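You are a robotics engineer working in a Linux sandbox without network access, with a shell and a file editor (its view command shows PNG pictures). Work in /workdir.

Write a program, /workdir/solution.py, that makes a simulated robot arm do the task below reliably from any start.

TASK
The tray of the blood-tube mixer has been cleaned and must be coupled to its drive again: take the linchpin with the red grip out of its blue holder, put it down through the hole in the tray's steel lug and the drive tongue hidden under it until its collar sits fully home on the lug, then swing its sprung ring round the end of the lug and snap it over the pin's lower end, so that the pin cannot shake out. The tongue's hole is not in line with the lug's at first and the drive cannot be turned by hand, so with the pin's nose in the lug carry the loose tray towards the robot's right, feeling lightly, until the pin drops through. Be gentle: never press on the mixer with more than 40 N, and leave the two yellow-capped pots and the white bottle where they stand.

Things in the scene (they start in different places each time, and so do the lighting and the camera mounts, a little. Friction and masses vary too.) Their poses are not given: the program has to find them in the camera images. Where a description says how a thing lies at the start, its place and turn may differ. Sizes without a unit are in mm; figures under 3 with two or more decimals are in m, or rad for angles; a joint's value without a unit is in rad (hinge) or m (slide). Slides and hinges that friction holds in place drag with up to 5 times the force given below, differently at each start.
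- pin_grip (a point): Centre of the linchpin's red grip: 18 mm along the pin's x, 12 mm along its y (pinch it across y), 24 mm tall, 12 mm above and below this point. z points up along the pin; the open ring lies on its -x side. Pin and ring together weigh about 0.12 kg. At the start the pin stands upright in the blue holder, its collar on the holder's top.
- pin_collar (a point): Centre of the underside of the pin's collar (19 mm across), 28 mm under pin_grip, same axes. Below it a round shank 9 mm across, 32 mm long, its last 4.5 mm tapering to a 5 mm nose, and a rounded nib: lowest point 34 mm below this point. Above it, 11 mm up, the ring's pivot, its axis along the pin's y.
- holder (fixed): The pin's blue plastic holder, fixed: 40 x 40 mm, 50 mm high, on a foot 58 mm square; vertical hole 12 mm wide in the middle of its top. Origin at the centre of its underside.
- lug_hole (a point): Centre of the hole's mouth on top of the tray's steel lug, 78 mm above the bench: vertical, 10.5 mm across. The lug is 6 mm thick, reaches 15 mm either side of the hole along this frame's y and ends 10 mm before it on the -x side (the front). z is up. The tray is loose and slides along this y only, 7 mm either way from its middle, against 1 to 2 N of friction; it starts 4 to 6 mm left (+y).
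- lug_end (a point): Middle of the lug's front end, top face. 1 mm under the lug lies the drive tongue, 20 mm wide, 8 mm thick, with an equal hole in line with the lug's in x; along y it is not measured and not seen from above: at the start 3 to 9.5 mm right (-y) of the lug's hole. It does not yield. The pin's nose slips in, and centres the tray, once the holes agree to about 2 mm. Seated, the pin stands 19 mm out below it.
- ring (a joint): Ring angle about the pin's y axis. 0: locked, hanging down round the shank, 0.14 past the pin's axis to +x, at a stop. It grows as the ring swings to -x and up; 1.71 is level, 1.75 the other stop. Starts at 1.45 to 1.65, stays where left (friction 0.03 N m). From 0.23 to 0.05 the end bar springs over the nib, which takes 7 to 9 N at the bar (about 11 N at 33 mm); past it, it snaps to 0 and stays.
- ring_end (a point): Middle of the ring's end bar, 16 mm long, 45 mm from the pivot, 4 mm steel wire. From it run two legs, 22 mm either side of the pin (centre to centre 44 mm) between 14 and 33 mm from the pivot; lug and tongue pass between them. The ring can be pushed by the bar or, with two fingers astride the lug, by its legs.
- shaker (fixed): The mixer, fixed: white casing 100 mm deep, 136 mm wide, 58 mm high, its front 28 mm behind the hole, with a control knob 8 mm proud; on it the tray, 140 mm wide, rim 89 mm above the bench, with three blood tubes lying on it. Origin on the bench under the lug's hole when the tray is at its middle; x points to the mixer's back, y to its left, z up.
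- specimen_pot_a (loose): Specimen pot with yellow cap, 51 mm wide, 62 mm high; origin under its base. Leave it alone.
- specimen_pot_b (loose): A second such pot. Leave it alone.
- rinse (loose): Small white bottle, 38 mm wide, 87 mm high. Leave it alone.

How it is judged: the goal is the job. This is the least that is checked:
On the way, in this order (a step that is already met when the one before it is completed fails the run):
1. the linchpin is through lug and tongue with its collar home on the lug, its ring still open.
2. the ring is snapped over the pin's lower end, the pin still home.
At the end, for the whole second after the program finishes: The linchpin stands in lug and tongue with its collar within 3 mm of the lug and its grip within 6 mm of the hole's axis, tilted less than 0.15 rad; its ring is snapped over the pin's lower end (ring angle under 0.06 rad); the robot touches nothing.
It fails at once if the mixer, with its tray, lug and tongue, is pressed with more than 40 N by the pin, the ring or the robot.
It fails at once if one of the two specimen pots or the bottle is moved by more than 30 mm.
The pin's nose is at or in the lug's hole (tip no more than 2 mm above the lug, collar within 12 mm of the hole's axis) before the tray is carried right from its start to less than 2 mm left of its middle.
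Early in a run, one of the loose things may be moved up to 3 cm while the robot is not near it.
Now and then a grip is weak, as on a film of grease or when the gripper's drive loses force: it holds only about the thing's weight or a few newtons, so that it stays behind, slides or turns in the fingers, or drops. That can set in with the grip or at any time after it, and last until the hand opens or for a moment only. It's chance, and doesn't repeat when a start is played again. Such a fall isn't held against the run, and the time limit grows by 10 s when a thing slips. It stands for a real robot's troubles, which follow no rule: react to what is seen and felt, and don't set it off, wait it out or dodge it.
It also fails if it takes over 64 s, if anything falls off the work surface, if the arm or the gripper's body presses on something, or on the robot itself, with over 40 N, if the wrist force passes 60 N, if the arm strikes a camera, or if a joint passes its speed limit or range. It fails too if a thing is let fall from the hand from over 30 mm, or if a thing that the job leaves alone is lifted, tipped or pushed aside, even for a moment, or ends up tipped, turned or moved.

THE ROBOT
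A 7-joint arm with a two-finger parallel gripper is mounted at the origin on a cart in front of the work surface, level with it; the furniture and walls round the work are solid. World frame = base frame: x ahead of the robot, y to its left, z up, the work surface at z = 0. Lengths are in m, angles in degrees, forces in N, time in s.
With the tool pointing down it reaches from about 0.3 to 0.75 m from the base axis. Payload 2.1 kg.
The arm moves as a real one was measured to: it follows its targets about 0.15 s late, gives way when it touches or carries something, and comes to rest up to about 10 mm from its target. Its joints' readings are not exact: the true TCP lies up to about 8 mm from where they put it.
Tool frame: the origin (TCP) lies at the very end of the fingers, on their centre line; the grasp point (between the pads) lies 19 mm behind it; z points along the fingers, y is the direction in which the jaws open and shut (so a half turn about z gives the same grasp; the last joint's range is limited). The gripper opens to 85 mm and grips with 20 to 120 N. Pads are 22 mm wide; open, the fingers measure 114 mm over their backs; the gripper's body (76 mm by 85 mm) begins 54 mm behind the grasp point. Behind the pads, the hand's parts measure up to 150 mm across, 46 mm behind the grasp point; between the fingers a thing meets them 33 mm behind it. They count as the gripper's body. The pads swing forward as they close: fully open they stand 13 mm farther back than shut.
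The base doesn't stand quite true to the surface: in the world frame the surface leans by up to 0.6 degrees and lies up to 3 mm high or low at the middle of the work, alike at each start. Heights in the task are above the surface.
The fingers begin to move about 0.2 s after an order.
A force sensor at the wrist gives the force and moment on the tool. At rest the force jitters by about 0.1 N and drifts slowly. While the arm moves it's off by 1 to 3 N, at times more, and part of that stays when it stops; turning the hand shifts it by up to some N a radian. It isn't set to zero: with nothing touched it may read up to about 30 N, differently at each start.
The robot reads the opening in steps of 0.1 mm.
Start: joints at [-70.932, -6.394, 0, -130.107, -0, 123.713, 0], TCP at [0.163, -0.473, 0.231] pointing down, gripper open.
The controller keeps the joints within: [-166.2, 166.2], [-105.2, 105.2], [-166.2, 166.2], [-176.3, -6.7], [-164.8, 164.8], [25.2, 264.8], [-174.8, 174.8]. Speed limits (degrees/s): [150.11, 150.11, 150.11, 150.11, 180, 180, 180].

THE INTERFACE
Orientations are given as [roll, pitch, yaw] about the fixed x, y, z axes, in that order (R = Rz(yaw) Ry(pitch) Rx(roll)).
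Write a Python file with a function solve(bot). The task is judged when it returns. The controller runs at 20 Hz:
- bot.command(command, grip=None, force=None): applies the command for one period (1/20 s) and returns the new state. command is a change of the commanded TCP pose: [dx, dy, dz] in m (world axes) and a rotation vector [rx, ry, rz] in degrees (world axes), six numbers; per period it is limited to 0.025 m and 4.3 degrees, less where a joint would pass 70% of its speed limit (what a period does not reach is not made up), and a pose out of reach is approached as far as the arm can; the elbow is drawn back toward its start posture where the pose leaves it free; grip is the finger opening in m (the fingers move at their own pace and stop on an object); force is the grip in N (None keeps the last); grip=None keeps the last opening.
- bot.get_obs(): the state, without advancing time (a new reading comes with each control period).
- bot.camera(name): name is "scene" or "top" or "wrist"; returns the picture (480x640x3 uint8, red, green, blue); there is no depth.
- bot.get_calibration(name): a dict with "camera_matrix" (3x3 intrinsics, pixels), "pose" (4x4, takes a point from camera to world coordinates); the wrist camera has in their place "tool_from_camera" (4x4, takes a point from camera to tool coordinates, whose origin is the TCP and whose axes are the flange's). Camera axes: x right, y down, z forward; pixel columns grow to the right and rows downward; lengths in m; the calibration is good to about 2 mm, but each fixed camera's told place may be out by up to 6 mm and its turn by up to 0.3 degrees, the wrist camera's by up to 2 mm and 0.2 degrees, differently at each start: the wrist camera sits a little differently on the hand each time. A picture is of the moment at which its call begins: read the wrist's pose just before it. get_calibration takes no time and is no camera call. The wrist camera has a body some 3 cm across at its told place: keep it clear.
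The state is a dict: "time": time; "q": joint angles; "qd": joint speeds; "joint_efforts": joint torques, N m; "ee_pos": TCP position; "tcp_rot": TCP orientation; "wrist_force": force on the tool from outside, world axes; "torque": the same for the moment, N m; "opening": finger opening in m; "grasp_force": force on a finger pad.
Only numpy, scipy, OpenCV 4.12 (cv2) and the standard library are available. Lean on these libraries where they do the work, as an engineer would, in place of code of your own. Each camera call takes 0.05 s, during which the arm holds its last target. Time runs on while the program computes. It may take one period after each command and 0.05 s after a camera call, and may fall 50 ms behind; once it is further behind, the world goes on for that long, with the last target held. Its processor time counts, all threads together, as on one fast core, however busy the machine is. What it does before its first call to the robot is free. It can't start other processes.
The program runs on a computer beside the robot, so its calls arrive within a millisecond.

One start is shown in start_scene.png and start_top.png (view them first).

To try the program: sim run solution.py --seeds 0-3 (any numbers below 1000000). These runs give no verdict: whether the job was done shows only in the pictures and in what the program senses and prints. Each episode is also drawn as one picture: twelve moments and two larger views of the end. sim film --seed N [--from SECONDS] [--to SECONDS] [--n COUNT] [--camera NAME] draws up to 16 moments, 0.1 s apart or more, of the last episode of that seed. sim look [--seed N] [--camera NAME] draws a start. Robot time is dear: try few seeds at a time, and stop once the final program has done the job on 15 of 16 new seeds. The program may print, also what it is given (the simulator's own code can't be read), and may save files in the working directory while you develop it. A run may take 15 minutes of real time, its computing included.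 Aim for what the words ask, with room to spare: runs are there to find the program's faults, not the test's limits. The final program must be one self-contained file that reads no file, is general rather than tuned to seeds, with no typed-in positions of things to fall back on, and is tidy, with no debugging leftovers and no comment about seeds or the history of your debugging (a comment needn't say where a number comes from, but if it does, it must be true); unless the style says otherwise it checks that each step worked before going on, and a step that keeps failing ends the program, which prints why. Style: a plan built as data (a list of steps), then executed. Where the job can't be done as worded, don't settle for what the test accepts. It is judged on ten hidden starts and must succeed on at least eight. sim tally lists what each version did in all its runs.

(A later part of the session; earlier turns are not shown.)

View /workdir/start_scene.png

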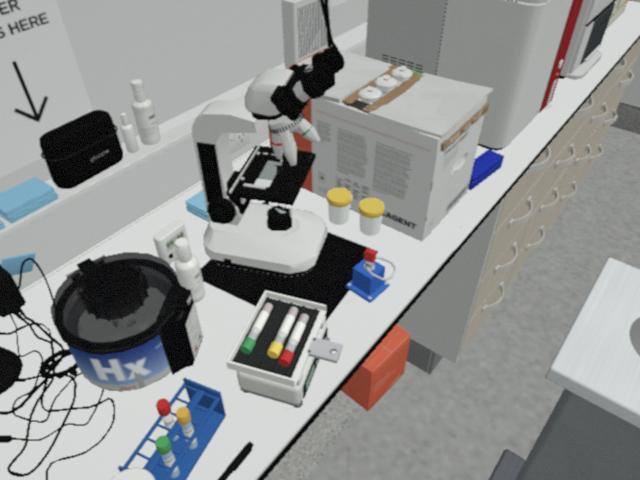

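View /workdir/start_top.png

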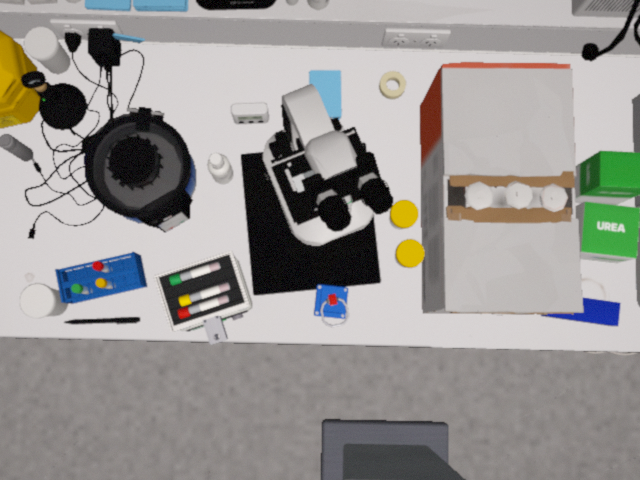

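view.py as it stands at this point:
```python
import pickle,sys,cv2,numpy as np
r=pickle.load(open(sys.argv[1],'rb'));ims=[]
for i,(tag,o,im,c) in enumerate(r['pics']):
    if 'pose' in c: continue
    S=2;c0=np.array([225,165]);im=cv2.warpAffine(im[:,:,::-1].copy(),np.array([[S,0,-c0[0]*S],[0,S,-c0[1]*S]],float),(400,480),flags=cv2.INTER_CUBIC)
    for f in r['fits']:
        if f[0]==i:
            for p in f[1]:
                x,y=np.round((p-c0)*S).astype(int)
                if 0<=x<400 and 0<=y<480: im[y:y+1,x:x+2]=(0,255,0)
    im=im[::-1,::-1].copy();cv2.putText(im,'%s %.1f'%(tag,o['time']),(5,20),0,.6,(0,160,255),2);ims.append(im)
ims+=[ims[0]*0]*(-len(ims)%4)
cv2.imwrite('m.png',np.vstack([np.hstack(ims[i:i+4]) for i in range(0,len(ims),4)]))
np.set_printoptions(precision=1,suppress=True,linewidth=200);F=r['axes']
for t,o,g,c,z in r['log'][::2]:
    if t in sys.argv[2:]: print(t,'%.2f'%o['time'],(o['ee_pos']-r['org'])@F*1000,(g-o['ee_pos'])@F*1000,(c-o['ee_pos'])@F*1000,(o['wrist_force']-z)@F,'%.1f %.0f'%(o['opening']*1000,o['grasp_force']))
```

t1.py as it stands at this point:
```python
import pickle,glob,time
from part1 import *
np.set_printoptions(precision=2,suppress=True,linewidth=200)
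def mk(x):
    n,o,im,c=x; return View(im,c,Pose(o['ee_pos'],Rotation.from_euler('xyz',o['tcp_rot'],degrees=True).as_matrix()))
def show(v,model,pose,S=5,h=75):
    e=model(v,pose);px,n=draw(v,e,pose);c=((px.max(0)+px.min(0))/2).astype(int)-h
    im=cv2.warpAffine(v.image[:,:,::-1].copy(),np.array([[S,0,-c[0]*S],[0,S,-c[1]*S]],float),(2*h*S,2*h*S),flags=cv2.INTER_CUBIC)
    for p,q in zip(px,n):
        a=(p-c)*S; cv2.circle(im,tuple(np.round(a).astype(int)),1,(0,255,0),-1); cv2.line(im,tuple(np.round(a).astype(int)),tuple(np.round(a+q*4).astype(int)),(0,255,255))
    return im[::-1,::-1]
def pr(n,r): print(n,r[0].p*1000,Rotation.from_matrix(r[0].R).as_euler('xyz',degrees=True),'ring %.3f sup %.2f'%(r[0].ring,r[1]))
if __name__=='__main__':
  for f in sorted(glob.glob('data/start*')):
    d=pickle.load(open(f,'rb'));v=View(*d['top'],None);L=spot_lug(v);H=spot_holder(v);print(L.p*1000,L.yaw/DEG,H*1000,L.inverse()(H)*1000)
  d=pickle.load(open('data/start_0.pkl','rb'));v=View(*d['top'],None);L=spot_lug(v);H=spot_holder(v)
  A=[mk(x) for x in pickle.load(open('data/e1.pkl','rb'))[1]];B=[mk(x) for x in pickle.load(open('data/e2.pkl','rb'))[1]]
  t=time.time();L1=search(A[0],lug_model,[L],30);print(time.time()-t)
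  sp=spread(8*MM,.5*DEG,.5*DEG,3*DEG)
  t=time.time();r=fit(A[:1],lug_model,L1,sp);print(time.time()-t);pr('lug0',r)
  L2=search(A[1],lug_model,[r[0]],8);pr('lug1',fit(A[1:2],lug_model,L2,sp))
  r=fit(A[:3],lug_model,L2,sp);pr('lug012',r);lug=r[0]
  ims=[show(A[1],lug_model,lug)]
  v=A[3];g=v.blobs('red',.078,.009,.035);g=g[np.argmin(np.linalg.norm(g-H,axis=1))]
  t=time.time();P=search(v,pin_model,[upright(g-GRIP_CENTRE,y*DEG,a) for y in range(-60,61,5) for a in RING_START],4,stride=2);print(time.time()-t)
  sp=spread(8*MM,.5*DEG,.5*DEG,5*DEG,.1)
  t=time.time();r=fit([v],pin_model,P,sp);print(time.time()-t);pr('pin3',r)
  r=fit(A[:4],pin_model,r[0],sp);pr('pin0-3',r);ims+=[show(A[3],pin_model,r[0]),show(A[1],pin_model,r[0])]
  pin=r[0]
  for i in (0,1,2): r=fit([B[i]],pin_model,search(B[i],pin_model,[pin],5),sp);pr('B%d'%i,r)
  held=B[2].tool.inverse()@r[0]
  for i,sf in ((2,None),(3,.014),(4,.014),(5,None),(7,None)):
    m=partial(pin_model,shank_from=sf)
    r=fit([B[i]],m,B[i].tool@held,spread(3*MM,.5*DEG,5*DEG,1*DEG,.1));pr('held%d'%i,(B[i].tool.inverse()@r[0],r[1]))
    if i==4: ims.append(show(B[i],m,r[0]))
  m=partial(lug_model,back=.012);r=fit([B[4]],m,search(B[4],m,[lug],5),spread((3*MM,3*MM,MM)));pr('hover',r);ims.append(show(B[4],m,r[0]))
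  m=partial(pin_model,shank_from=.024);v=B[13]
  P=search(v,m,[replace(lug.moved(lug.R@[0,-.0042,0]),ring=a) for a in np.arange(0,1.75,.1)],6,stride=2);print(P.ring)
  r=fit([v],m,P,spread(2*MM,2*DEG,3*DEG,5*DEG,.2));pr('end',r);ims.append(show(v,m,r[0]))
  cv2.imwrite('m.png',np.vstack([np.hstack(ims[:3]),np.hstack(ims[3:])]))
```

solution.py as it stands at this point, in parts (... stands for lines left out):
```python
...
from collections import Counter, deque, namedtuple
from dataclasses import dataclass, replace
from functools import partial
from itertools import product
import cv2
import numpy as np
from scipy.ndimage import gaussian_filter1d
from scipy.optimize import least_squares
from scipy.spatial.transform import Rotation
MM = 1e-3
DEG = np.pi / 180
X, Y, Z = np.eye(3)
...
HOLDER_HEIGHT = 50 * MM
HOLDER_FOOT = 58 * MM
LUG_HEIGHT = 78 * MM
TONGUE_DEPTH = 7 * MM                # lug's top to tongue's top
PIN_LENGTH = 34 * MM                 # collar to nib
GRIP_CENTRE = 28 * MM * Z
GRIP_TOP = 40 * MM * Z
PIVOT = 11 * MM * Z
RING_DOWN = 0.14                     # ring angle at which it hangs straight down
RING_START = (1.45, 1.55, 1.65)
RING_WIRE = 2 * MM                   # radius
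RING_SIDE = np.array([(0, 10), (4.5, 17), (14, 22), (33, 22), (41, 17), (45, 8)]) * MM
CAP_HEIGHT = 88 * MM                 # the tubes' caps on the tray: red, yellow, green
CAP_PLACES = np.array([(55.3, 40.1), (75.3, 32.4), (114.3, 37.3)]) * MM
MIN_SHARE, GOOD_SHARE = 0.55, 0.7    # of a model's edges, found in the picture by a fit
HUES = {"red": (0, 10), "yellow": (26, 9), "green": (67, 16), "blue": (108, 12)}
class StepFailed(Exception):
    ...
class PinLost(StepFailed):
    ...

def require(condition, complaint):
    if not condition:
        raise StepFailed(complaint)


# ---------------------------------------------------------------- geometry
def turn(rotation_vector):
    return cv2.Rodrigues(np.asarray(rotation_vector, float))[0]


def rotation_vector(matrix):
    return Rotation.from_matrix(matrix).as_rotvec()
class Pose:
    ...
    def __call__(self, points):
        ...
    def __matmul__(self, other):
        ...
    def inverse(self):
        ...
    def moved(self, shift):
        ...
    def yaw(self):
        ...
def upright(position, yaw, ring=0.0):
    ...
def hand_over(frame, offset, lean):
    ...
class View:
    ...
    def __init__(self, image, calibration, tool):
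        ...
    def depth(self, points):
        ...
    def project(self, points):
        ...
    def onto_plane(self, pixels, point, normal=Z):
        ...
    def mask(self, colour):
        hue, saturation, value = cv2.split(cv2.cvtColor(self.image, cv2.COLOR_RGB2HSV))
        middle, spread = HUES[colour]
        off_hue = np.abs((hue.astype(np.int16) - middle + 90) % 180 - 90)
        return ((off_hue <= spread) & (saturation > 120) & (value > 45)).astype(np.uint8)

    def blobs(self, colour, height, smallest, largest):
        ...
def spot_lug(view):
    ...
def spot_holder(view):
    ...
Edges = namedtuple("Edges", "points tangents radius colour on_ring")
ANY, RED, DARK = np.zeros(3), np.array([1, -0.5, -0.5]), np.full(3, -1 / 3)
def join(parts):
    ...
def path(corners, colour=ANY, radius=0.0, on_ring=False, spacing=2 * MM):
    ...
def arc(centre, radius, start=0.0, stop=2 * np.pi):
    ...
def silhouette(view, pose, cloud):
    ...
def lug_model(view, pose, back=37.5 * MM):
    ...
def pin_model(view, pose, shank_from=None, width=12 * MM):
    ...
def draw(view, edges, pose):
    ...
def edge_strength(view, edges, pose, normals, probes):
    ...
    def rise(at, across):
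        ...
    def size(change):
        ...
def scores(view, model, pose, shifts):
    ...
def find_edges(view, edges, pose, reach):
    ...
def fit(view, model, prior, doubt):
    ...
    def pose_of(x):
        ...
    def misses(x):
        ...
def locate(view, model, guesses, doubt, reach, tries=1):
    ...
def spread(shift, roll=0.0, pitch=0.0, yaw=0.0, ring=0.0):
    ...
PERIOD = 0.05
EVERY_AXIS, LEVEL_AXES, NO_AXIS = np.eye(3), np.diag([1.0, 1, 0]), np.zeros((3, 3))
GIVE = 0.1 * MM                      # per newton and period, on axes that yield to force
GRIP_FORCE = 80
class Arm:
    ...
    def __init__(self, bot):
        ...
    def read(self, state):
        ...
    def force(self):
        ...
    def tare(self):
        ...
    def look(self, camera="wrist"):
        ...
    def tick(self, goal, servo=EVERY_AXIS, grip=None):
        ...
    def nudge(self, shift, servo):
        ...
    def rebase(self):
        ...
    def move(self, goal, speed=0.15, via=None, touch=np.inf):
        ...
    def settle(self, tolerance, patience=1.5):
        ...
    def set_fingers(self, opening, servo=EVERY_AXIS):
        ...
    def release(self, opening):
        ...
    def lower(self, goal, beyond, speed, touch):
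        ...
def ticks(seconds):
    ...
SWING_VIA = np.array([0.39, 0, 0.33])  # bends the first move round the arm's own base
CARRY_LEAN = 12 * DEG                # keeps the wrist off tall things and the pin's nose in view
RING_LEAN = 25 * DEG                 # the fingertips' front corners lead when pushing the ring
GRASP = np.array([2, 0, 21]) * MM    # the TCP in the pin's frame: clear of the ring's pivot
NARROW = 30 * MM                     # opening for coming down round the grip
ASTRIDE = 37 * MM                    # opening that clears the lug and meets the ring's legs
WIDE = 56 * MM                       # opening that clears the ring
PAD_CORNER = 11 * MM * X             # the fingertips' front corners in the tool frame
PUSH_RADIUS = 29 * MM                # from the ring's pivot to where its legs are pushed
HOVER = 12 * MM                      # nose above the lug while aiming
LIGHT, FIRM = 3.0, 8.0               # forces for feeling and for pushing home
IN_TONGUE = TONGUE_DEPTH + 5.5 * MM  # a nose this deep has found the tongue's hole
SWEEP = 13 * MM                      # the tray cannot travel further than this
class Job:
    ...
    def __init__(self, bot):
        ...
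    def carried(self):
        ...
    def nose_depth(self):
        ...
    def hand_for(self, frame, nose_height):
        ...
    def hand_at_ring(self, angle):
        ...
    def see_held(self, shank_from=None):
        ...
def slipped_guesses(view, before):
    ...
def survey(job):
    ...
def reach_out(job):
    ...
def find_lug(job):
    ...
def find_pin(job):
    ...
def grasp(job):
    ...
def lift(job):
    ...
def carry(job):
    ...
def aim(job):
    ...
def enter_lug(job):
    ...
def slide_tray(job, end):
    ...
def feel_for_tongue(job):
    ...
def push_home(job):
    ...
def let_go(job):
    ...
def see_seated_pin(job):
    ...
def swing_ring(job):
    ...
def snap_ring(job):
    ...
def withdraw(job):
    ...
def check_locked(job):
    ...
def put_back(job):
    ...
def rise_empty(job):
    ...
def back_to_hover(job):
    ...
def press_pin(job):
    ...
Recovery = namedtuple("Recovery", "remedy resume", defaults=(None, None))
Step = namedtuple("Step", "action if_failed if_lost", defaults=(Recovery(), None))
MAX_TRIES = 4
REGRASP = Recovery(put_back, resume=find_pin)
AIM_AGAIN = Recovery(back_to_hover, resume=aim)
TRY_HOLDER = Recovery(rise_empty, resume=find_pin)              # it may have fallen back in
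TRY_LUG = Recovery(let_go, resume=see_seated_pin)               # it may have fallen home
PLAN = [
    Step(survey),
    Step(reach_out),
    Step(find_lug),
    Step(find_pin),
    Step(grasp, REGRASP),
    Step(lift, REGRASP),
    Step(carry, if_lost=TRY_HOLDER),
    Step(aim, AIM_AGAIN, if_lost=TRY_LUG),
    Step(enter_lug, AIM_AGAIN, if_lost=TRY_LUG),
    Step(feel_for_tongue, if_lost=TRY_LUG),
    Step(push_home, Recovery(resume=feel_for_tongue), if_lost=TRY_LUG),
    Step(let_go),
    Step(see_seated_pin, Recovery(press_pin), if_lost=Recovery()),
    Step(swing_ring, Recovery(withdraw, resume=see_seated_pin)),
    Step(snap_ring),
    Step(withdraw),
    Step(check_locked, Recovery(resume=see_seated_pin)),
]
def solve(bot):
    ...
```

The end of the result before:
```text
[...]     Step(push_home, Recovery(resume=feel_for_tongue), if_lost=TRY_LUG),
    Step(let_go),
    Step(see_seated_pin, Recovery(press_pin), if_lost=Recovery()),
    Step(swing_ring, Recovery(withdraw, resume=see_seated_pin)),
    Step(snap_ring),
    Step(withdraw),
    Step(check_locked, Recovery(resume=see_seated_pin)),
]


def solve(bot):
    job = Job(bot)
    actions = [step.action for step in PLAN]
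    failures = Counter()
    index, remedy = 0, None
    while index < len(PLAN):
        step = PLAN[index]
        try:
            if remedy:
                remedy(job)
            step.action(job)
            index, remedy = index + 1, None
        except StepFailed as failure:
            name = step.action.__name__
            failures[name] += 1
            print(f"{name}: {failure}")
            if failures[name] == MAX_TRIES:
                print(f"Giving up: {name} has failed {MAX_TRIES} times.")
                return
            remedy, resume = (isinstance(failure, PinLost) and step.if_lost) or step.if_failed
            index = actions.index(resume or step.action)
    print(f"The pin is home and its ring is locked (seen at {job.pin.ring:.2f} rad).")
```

```bash
cd /workdir; sed -i 's/middle, spread = HUES/middle, leeway = HUES/; s/(off_hue <= spread)/(off_hue <= leeway)/; s/^def turn(rotation_vector):/def turn(vector):/; s/np.asarray(rotation_vector, float))\[0\]/np.asarray(vector, float))[0]/' part1.py; cat part1.py part2.py > solution.py
python3 - <<'E'
import pickle,glob
from solution import *
np.set_printoptions(precision=1,suppress=True,linewidth=200)
V=[View(*pickle.load(open(f,'rb'))['top'],None) for f in glob.glob('data/start*')]
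V+=[View(*pickle.load(open(f,'rb'))['pics'][0][2:],None) for f in sorted(glob.glob('runs/21*'))]
V+=[View(*pickle.load(open(f,'rb'))[0][2][2:],None) for f in []]
for v in V:
    caps=[v.blobs(c,CAP_HEIGHT,11*MM,26*MM) for c in("red","yellow","green")];pat=CAP_PLACES@(1,1j);m=[]
    for t in product(*caps):
        s=np.array(t)@(1,1j,0);y=np.angle(np.vdot(pat-pat.mean(),s));m.append(((s-np.exp(1j*y)*pat).std()*1e3,t))
    m.sort(key=lambda x:x[0]);H=spot_holder(v);out=[]
    hsv=cv2.cvtColor(v.image,cv2.COLOR_RGB2HSV)
    for c,p in zip(("red","yellow","green","red"),[*m[0][1],H+GRIP_CENTRE]):
        u=np.round(v.project(p)).astype(int);n,lab,st,_=cv2.connectedComponentsWithStats(v.mask(c))
        out.append('%s %.0f'%(hsv[u[1],u[0]],np.sqrt(st[lab[u[1],u[0]],4])*v.depth(p)/v.K[0,0]*1e3))
    blue=cv2.morphologyEx(v.mask("blue"),cv2.MORPH_CLOSE,np.ones((5,5),np.uint8))
    for o in cv2.findContours(blue,0,2)[0]:
        c,s,_=cv2.minAreaRect(v.onto_plane(o[:,0],0*Z)[:,:2].astype(np.float32))
        if np.linalg.norm(H[:2]-c)<.03: out.append(np.array(s)*1e3)
    print(np.array([x[0] for x in m[:2]]),*out)
E
```

```text
[ 0.1 14.6] [  3 211 237] 20 [ 29 255 235] 20 [ 69 169 210] 19 [  2 193 239] 14 [55.7 55.4]
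[ 0.3 14.9] [  2 209 233] 20 [ 29 255 235] 20 [ 69 175 192] 18 [  2 201 236] 14 [55.4 55.6]
[ 0.2 14.6] [  3 229 217] 19 [ 27 255 235] 20 [ 68 164 171] 18 [  1 217 220] 14 [55.2 55.1]
[ 0.2 14.8] [  1 179 231] 18 [ 29 217 233] 19 [ 69 146 189] 16 [  0 163 232] 14 [54.8 54.7]
[ 0.2 14.8] [  3 255 223] 20 [ 27 255 239] 20 [ 67 185 171] 18 [  3 235 229] 14 [60.4 58.8]
[ 0.3 14.9] [  0 175 213] 18 [ 27 242 240] 19 [ 65 126 166] 11 [  1 173 219] 14 [53.8 53.6]
[ 0.2 14.7] [  2 203 226] 19 [ 28 255 233] 20 [ 69 172 196] 18 [  2 201 228] 14 [59.1 62.3]
[ 0.2 14.6] [  2 223 197] 19 [ 27 255 235] 20 [ 70 187 166] 18 [  2 237 203] 14 [55.4 55.4]
[ 0.2 14.6] [  1 201 241] 20 [ 29 255 238] 20 [ 70 178 211] 19 [  2 189 241] 14 [55.3 55.5]
[ 0.2 14.6] [  1 193 223] 19 [ 26 223 240] 19 [ 69 157 192] 18 [  1 202 223] 14 [53.  54.8]
[ 0.3 14.7] [  3 207 236] 20 [ 29 255 236] 20 [ 67 158 198] 18 [  3 207 240] 14 [55.1 55.1]
[ 0.2 14.7] [  2 207 216] 19 [ 27 255 236] 20 [ 68 155 176] 18 [  2 208 218] 14 [55.8 55.4]
[ 0.1 14.7] [  3 199 234] 20 [ 29 255 233] 20 [ 69 171 203] 19 [  2 195 235] 15 [55.9 55.1]
[ 0.4 54.3] [  1 176 226] 17 [ 28 203 229] 18 [ 67 123 182] 12 [  1 193 233] 14 [55.4 55.5]
[ 0.1 14.6] [  2 234 203] 20 [ 26 255 232] 20 [ 68 179 161] 18 [  3 238 204] 14 [55.1 55. ]
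[ 0.2 14.8] [  2 233 209] 20 [ 26 255 232] 20 [ 70 176 180] 18 [  2 175 203] 15 [53.1 54.7]
[ 0.2 14.7] [  2 186 230] 20 [ 29 255 229] 19 [ 69 165 172] 18 [  2 177 231] 15 [55.6 55.2]
[ 0.3 14.7] [  2 216 229] 20 [ 29 255 227] 20 [ 72 183 197] 19 [  2 204 231] 14 [59.2 62.1]
[ 0.3 14.8] [  1 215 211] 20 [ 28 255 238] 20 [ 71 182 188] 19 [  1 217 214] 14 [55.5 55.5]
```

```bash
cd /workdir; sed -i 's/(saturation > 120)/(saturation > 75)/' part1.py; cat part1.py part2.py > solution.py
python3 - <<'E'
import pickle,glob
from solution import *
D=[pickle.load(open(f,'rb'))['top'] for f in glob.glob('data/start*')]+[pickle.load(open(f,'rb'))['pics'][0][2:] for f in sorted(glob.glob('runs/2*'))]
for name,fn in dict(same=lambda i:i,haze=lambda i:i*.82+255*.18,dim=lambda i:i*.55,warm=lambda i:i*[1.05,.97,.87],cool=lambda i:i*[.88,.97,1.06]).items():
    bad=0;d=0
    for im,c in D:
        a=View(im,c,None);v=View(np.clip(fn(im.astype(float)),0,255).astype(np.uint8),c,None)
        try: d=max(d,np.linalg.norm(spot_lug(v).p-spot_lug(a).p),np.linalg.norm(spot_holder(v)-spot_holder(a)))
        except StepFailed as e: bad+=1;print(e)
    print(name,len(D),'failed',bad,'max change mm %.1f'%(d*1e3))
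E
sim run solution.py --seeds 100-107 | grep -v drawn
```

```text
same 27 failed 0 max change mm 0.0
haze 27 failed 0 max change mm 0.9
dim 27 failed 0 max change mm 1.0
warm 27 failed 0 max change mm 0.6
cool 27 failed 0 max change mm 0.7
seed 100: ran (29.72 s, 0.57 s of it while the program computed)
  peaks (forces smoothed over 0.04 s; joint_speed as a share of its limit): {'wrist_N': 14.09, 'joint_speed': 0.41}
  printed:
    The pin is home and its ring is locked (seen at -0.02 rad).
seed 101: ran (29.43 s, 0.58 s of it while the program computed)
  peaks (forces smoothed over 0.04 s; joint_speed as a share of its limit): {'wrist_N': 14.01, 'joint_speed': 0.4}
  printed:
    The pin is home and its ring is locked (seen at -0.01 rad).
seed 102: ran (30.39 s, 0.39 s of it while the program computed)
  peaks (forces smoothed over 0.04 s; joint_speed as a share of its limit): {'wrist_N': 13.97, 'joint_speed': 0.44}
  printed:
    The pin is home and its ring is locked (seen at -0.02 rad).
seed 103: ran (30.75 s, 0.55 s of it while the program computed)
  peaks (forces smoothed over 0.04 s; joint_speed as a share of its limit): {'wrist_N': 14.0, 'joint_speed': 0.33}
  printed:
    The pin is home and its ring is locked (seen at -0.01 rad).
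seed 104: ran (29.64 s, 0.39 s of it while the program computed)
  peaks (forces smoothed over 0.04 s; joint_speed as a share of its limit): {'wrist_N': 13.71, 'joint_speed': 0.36}
  printed:
    The pin is home and its ring is locked (seen at -0.01 rad).
seed 105: ran (38.64 s, 1.49 s of it while the program computed)
  peaks (forces smoothed over 0.04 s; joint_speed as a share of its limit): {'wrist_N': 13.83, 'joint_speed': 0.36}
  printed:
    enter_lug: the nose has landed beside the lug's hole
    feel_for_tongue: the pin slid in the fingers, it did not drop
    The pin is home and its ring is locked (seen at -0.01 rad).
seed 106: ran (32.47 s, 0.62 s of it while the program computed)
  peaks (forces smoothed over 0.04 s; joint_speed as a share of its limit): {'wrist_N': 13.82, 'joint_speed': 0.37}
  printed:
    The pin is home and its ring is locked (seen at -0.02 rad).
seed 107: ran (29.58 s, 0.58 s of it while the program computed)
  peaks (forces smoothed over 0.04 s; joint_speed as a share of its limit): {'wrist_N': 13.17, 'joint_speed': 0.52}
  printed:
    The pin is home and its ring is locked (seen at -0.01 rad).
8 run
```

```bash
cd /workdir; sim film --seed 105 --from 12 --to 27 --n 16 --camera wrist; ls -t pics | head -10
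cat > ends.py <<'E'
import sys,glob,cv2,numpy as np,os
ims=[]
for s in range(int(sys.argv[1]),int(sys.argv[2])+1):
    f=[x for x in sorted(glob.glob(f'pics/film_*_{s}.png'),key=os.path.getmtime) if cv2.imread(x).shape[:2]==(1125,1200)][0]
    a=cv2.resize(cv2.imread(f)[880:1050,230:400][::-1,::-1],None,fx=2.3,fy=2.3,interpolation=cv2.INTER_CUBIC);cv2.putText(a,str(s),(5,22),0,.7,(0,160,255),2);ims.append(a)
cv2.imwrite('m.png',np.vstack([np.hstack(ims[i:i+4]) for i in range(0,len(ims),4)]))
E
python3 ends.py 100 107; cp pics/$(ls -t pics|head -1) f.png
```

View /workdir/m.png

View /workdir/f.png

```text
picture: /workdir/pics/part_0_105.png
part_0_105.png
film_46_107.png
film_46_106.png
film_46_105.png
film_46_104.png
film_46_103.png
film_46_102.png
film_46_101.png
film_46_100.png
film_38_33.png
```

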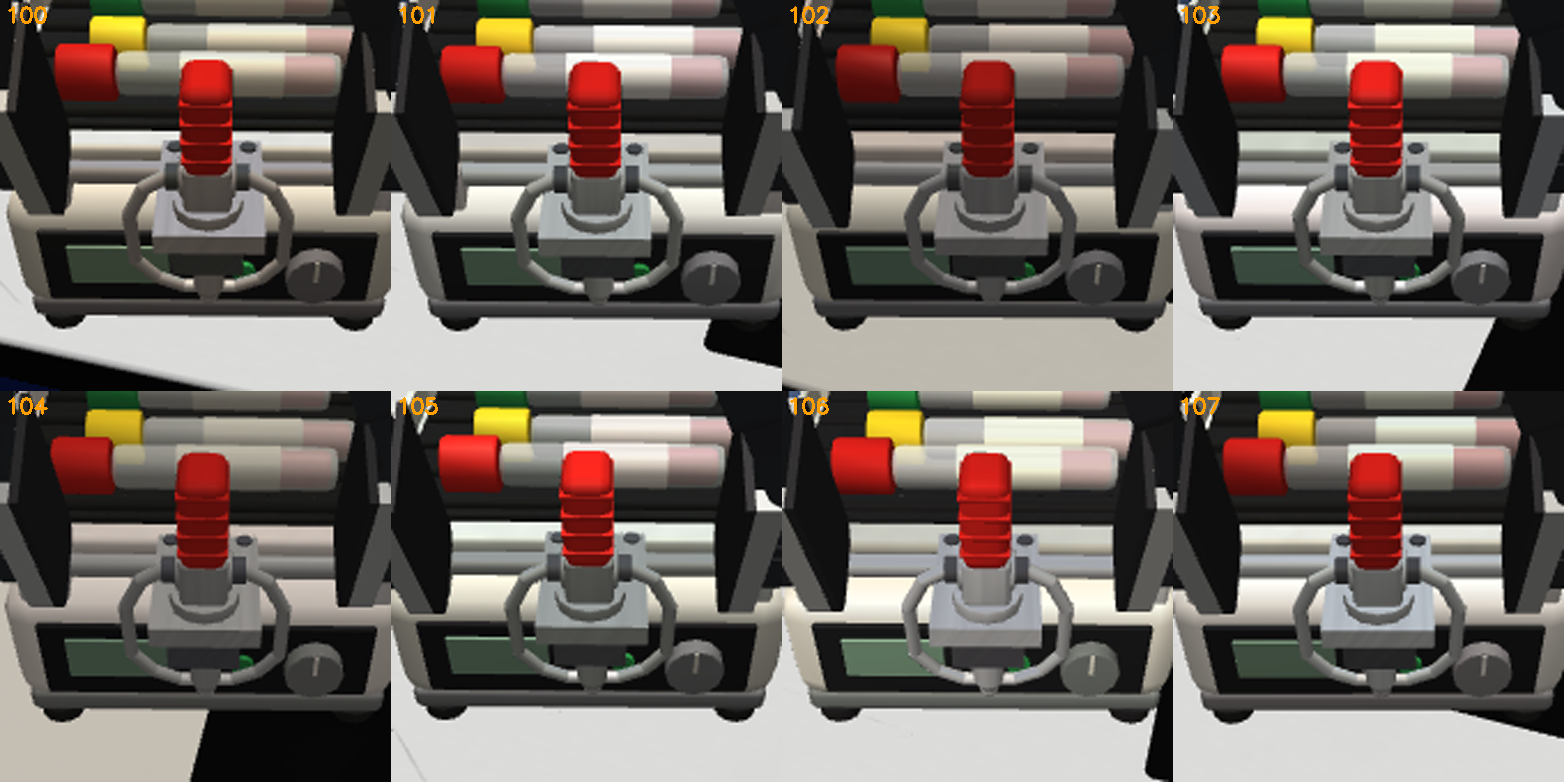

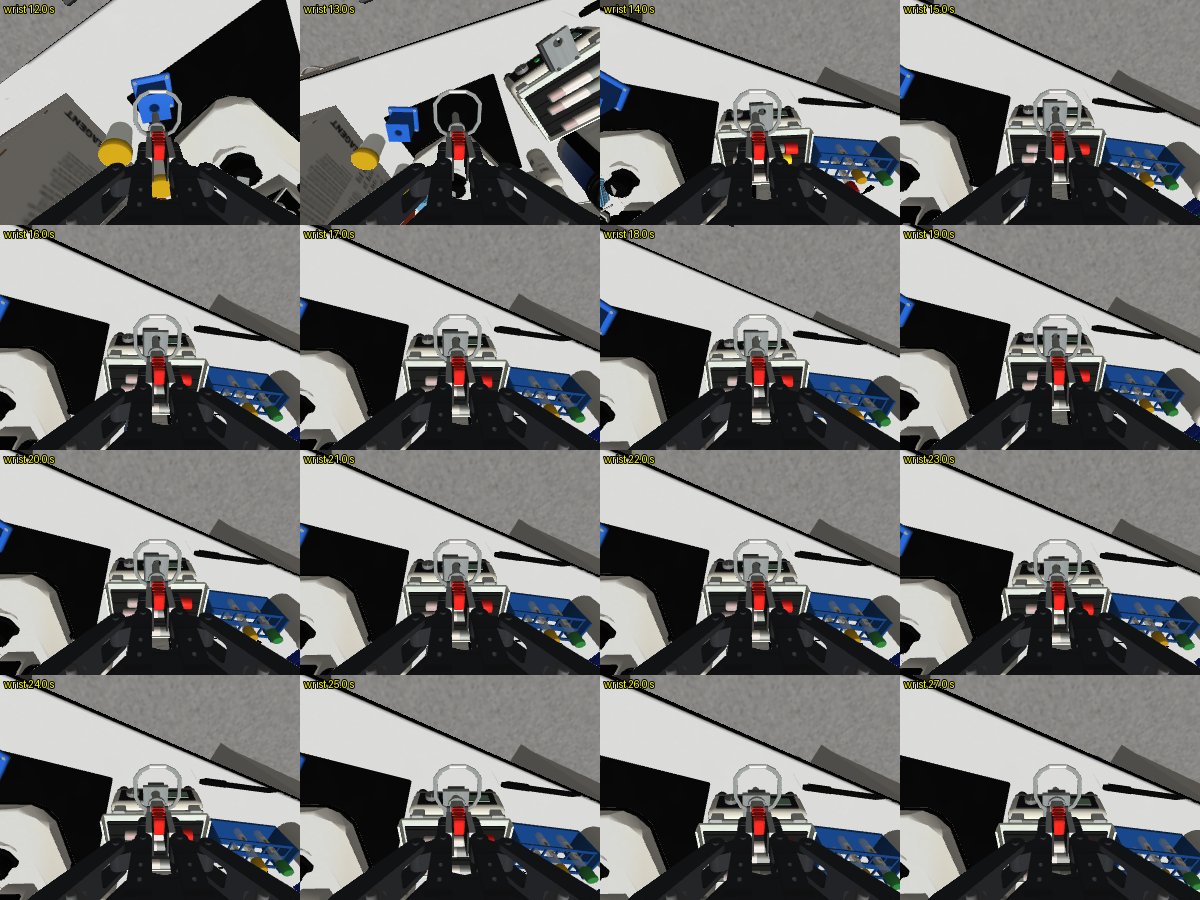

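```bash
cd /workdir; cat solution.py hook.py > dev.py; sim run dev.py --seeds 105 | grep -v -e survey -e reach_out -e drawn; python3 view.py $(ls -t runs/*.pkl | head -1)
```

View /workdir/m.png

```text
seed 105: ran (38.73 s, 1.38 s of it while the program computed)
  peaks (forces smoothed over 0.04 s; joint_speed as a share of its limit): {'wrist_N': 13.87, 'joint_speed': 0.36}
  printed:
      find_lug         t=4.6 Fmax 4.9 F [ 1.4 -0.   4.5] lug [435.5 402.   83.5] 22.7 sh 0.90,0.93
      find_pin         t=8.3 Fmax 6.3 F [2.5 1.1 4.2] pin [525.  144.8  57.1] -29.9 ring 1.46 sh 0.91
      grasp            t=10.6 Fmax 16.3 F [-2.5  0.7  5. ] held [-8.2 -1.9 18.7] p-10.3 o10.0 sq78 sh 0.74,0.74,0.75,0.61,0.54
      lift             t=11.7 Fmax 5.1 F [-2.  -0.  -1.5] held [-8.2 -1.8 18.7] p-10.3 o10.0 sq78 sh 0.71
      carry            t=14.2 Fmax 3.2 F [-0.8 -1.2 -0.9]
      aim              t=14.6 Fmax 1.8 F [-0.9 -1.  -1. ] held [-8.4 -1.8 18.9] p-11.2 o10.0 sq78 nose [-3.7 -3.2 11.4] lug [435.9 402.1  84. ] 22.7 sh 0.73,0.85
      enter_lug        t=16.9 Fmax 2.2 F [-0.7  0.6  2. ] held [-7.7 -2.2 13.4] p-2.3 o10.0 sq78 nose [ 4.7  0.5 -1.9] sh 0.64,0.68,0.65,0.68,0.66
    enter_lug: the nose has landed beside the lug's hole
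      back_to_hover    t=17.3 Fmax 2.0 F [ 0.3  0.1 -0.2]
      aim              t=17.8 Fmax 2.0 F [0.9 1.  1.4] held [-8.  -2.1 12.8] p-2.2 o10.0 sq78 nose [ 5.3 -0.  15.4] lug [435.8 401.4  84.3] 22.7 sh 0.66,0.65,0.68,0.68,0.73,0.76
      enter_lug        t=19.1 Fmax 3.7 F [-0.6 -0.9  3.5] held [-7.9 -2.2 13.5] p-3.0 o10.0 sq79 nose [0.6 0.8 3.1] sh 0.66,0.66,0.64,0.61,0.73
    enter_lug: the nose has landed beside the lug's hole
      back_to_hover    t=19.5 Fmax 4.9 F [-0.9 -0.8  0.1]
      aim              t=20.8 Fmax 2.0 F [-0.5 -0.4 -1.4] held [-8.3 -1.8 18.9] p-11.1 o10.0 sq78 nose [-6.   3.5  2.9] lug [435.8 401.2  84.6] 22.7 sh 0.66,0.68,0.71,0.65,0.71,0.71
      enter_lug        t=23.5 Fmax 2.8 F [-1.5  1.3  2. ] held [-8.3 -2.  18.8] p-11.1 o10.0 sq78 nose [ 0.1  1.  -8.3] sh 0.70
      feel_for_tongue  t=25.2 Fmax 7.0 F [0.1 1.2 0.4] held [-8.2 -2.1 19. ] p-11.1 o10.0 sq78 nose [ -0.7  -6.5 -12.6] sh 0.71
      push_home        t=27.3 Fmax 7.3 F [-1.2 -0.2  7.2] held [-8.3 -2.  18.5] p-11.1 o10.0 sq79 nose [  0.1   0.  -34. ] sh 0.73
      let_go           t=27.8 Fmax 7.7 F [-0.9  0.2  1.6] pin [437.  395.4  85.4] 22.7 ring 0.00
      see_seated_pin   t=29.4 Fmax 2.2 F [-1.3  0.2  1. ] pin [436.  396.3  84.4] 21.8 ring 1.49 sh 0.89,0.90,0.88
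      swing_ring       t=31.3 Fmax 2.9 F [-2.5 -0.4 -0.3]
      snap_ring        t=34.0 Fmax 13.3 F [-13.2  -0.9   1.2] togo [-3.9 -0.3 -0.7]
      withdraw         t=35.5 Fmax 13.7 F [ 0.2 -0.2 -0.2]
      check_locked     t=37.4 Fmax 0.9 F [ 0.3 -0.2  0.2] pin [436.3 396.9  83.9] 22.7 ring -0.01 sh 0.91,0.89,0.92
    The pin is home and its ring is locked (seen at -0.01 rad).
    runs/21744_437_395.pkl
1 run
```

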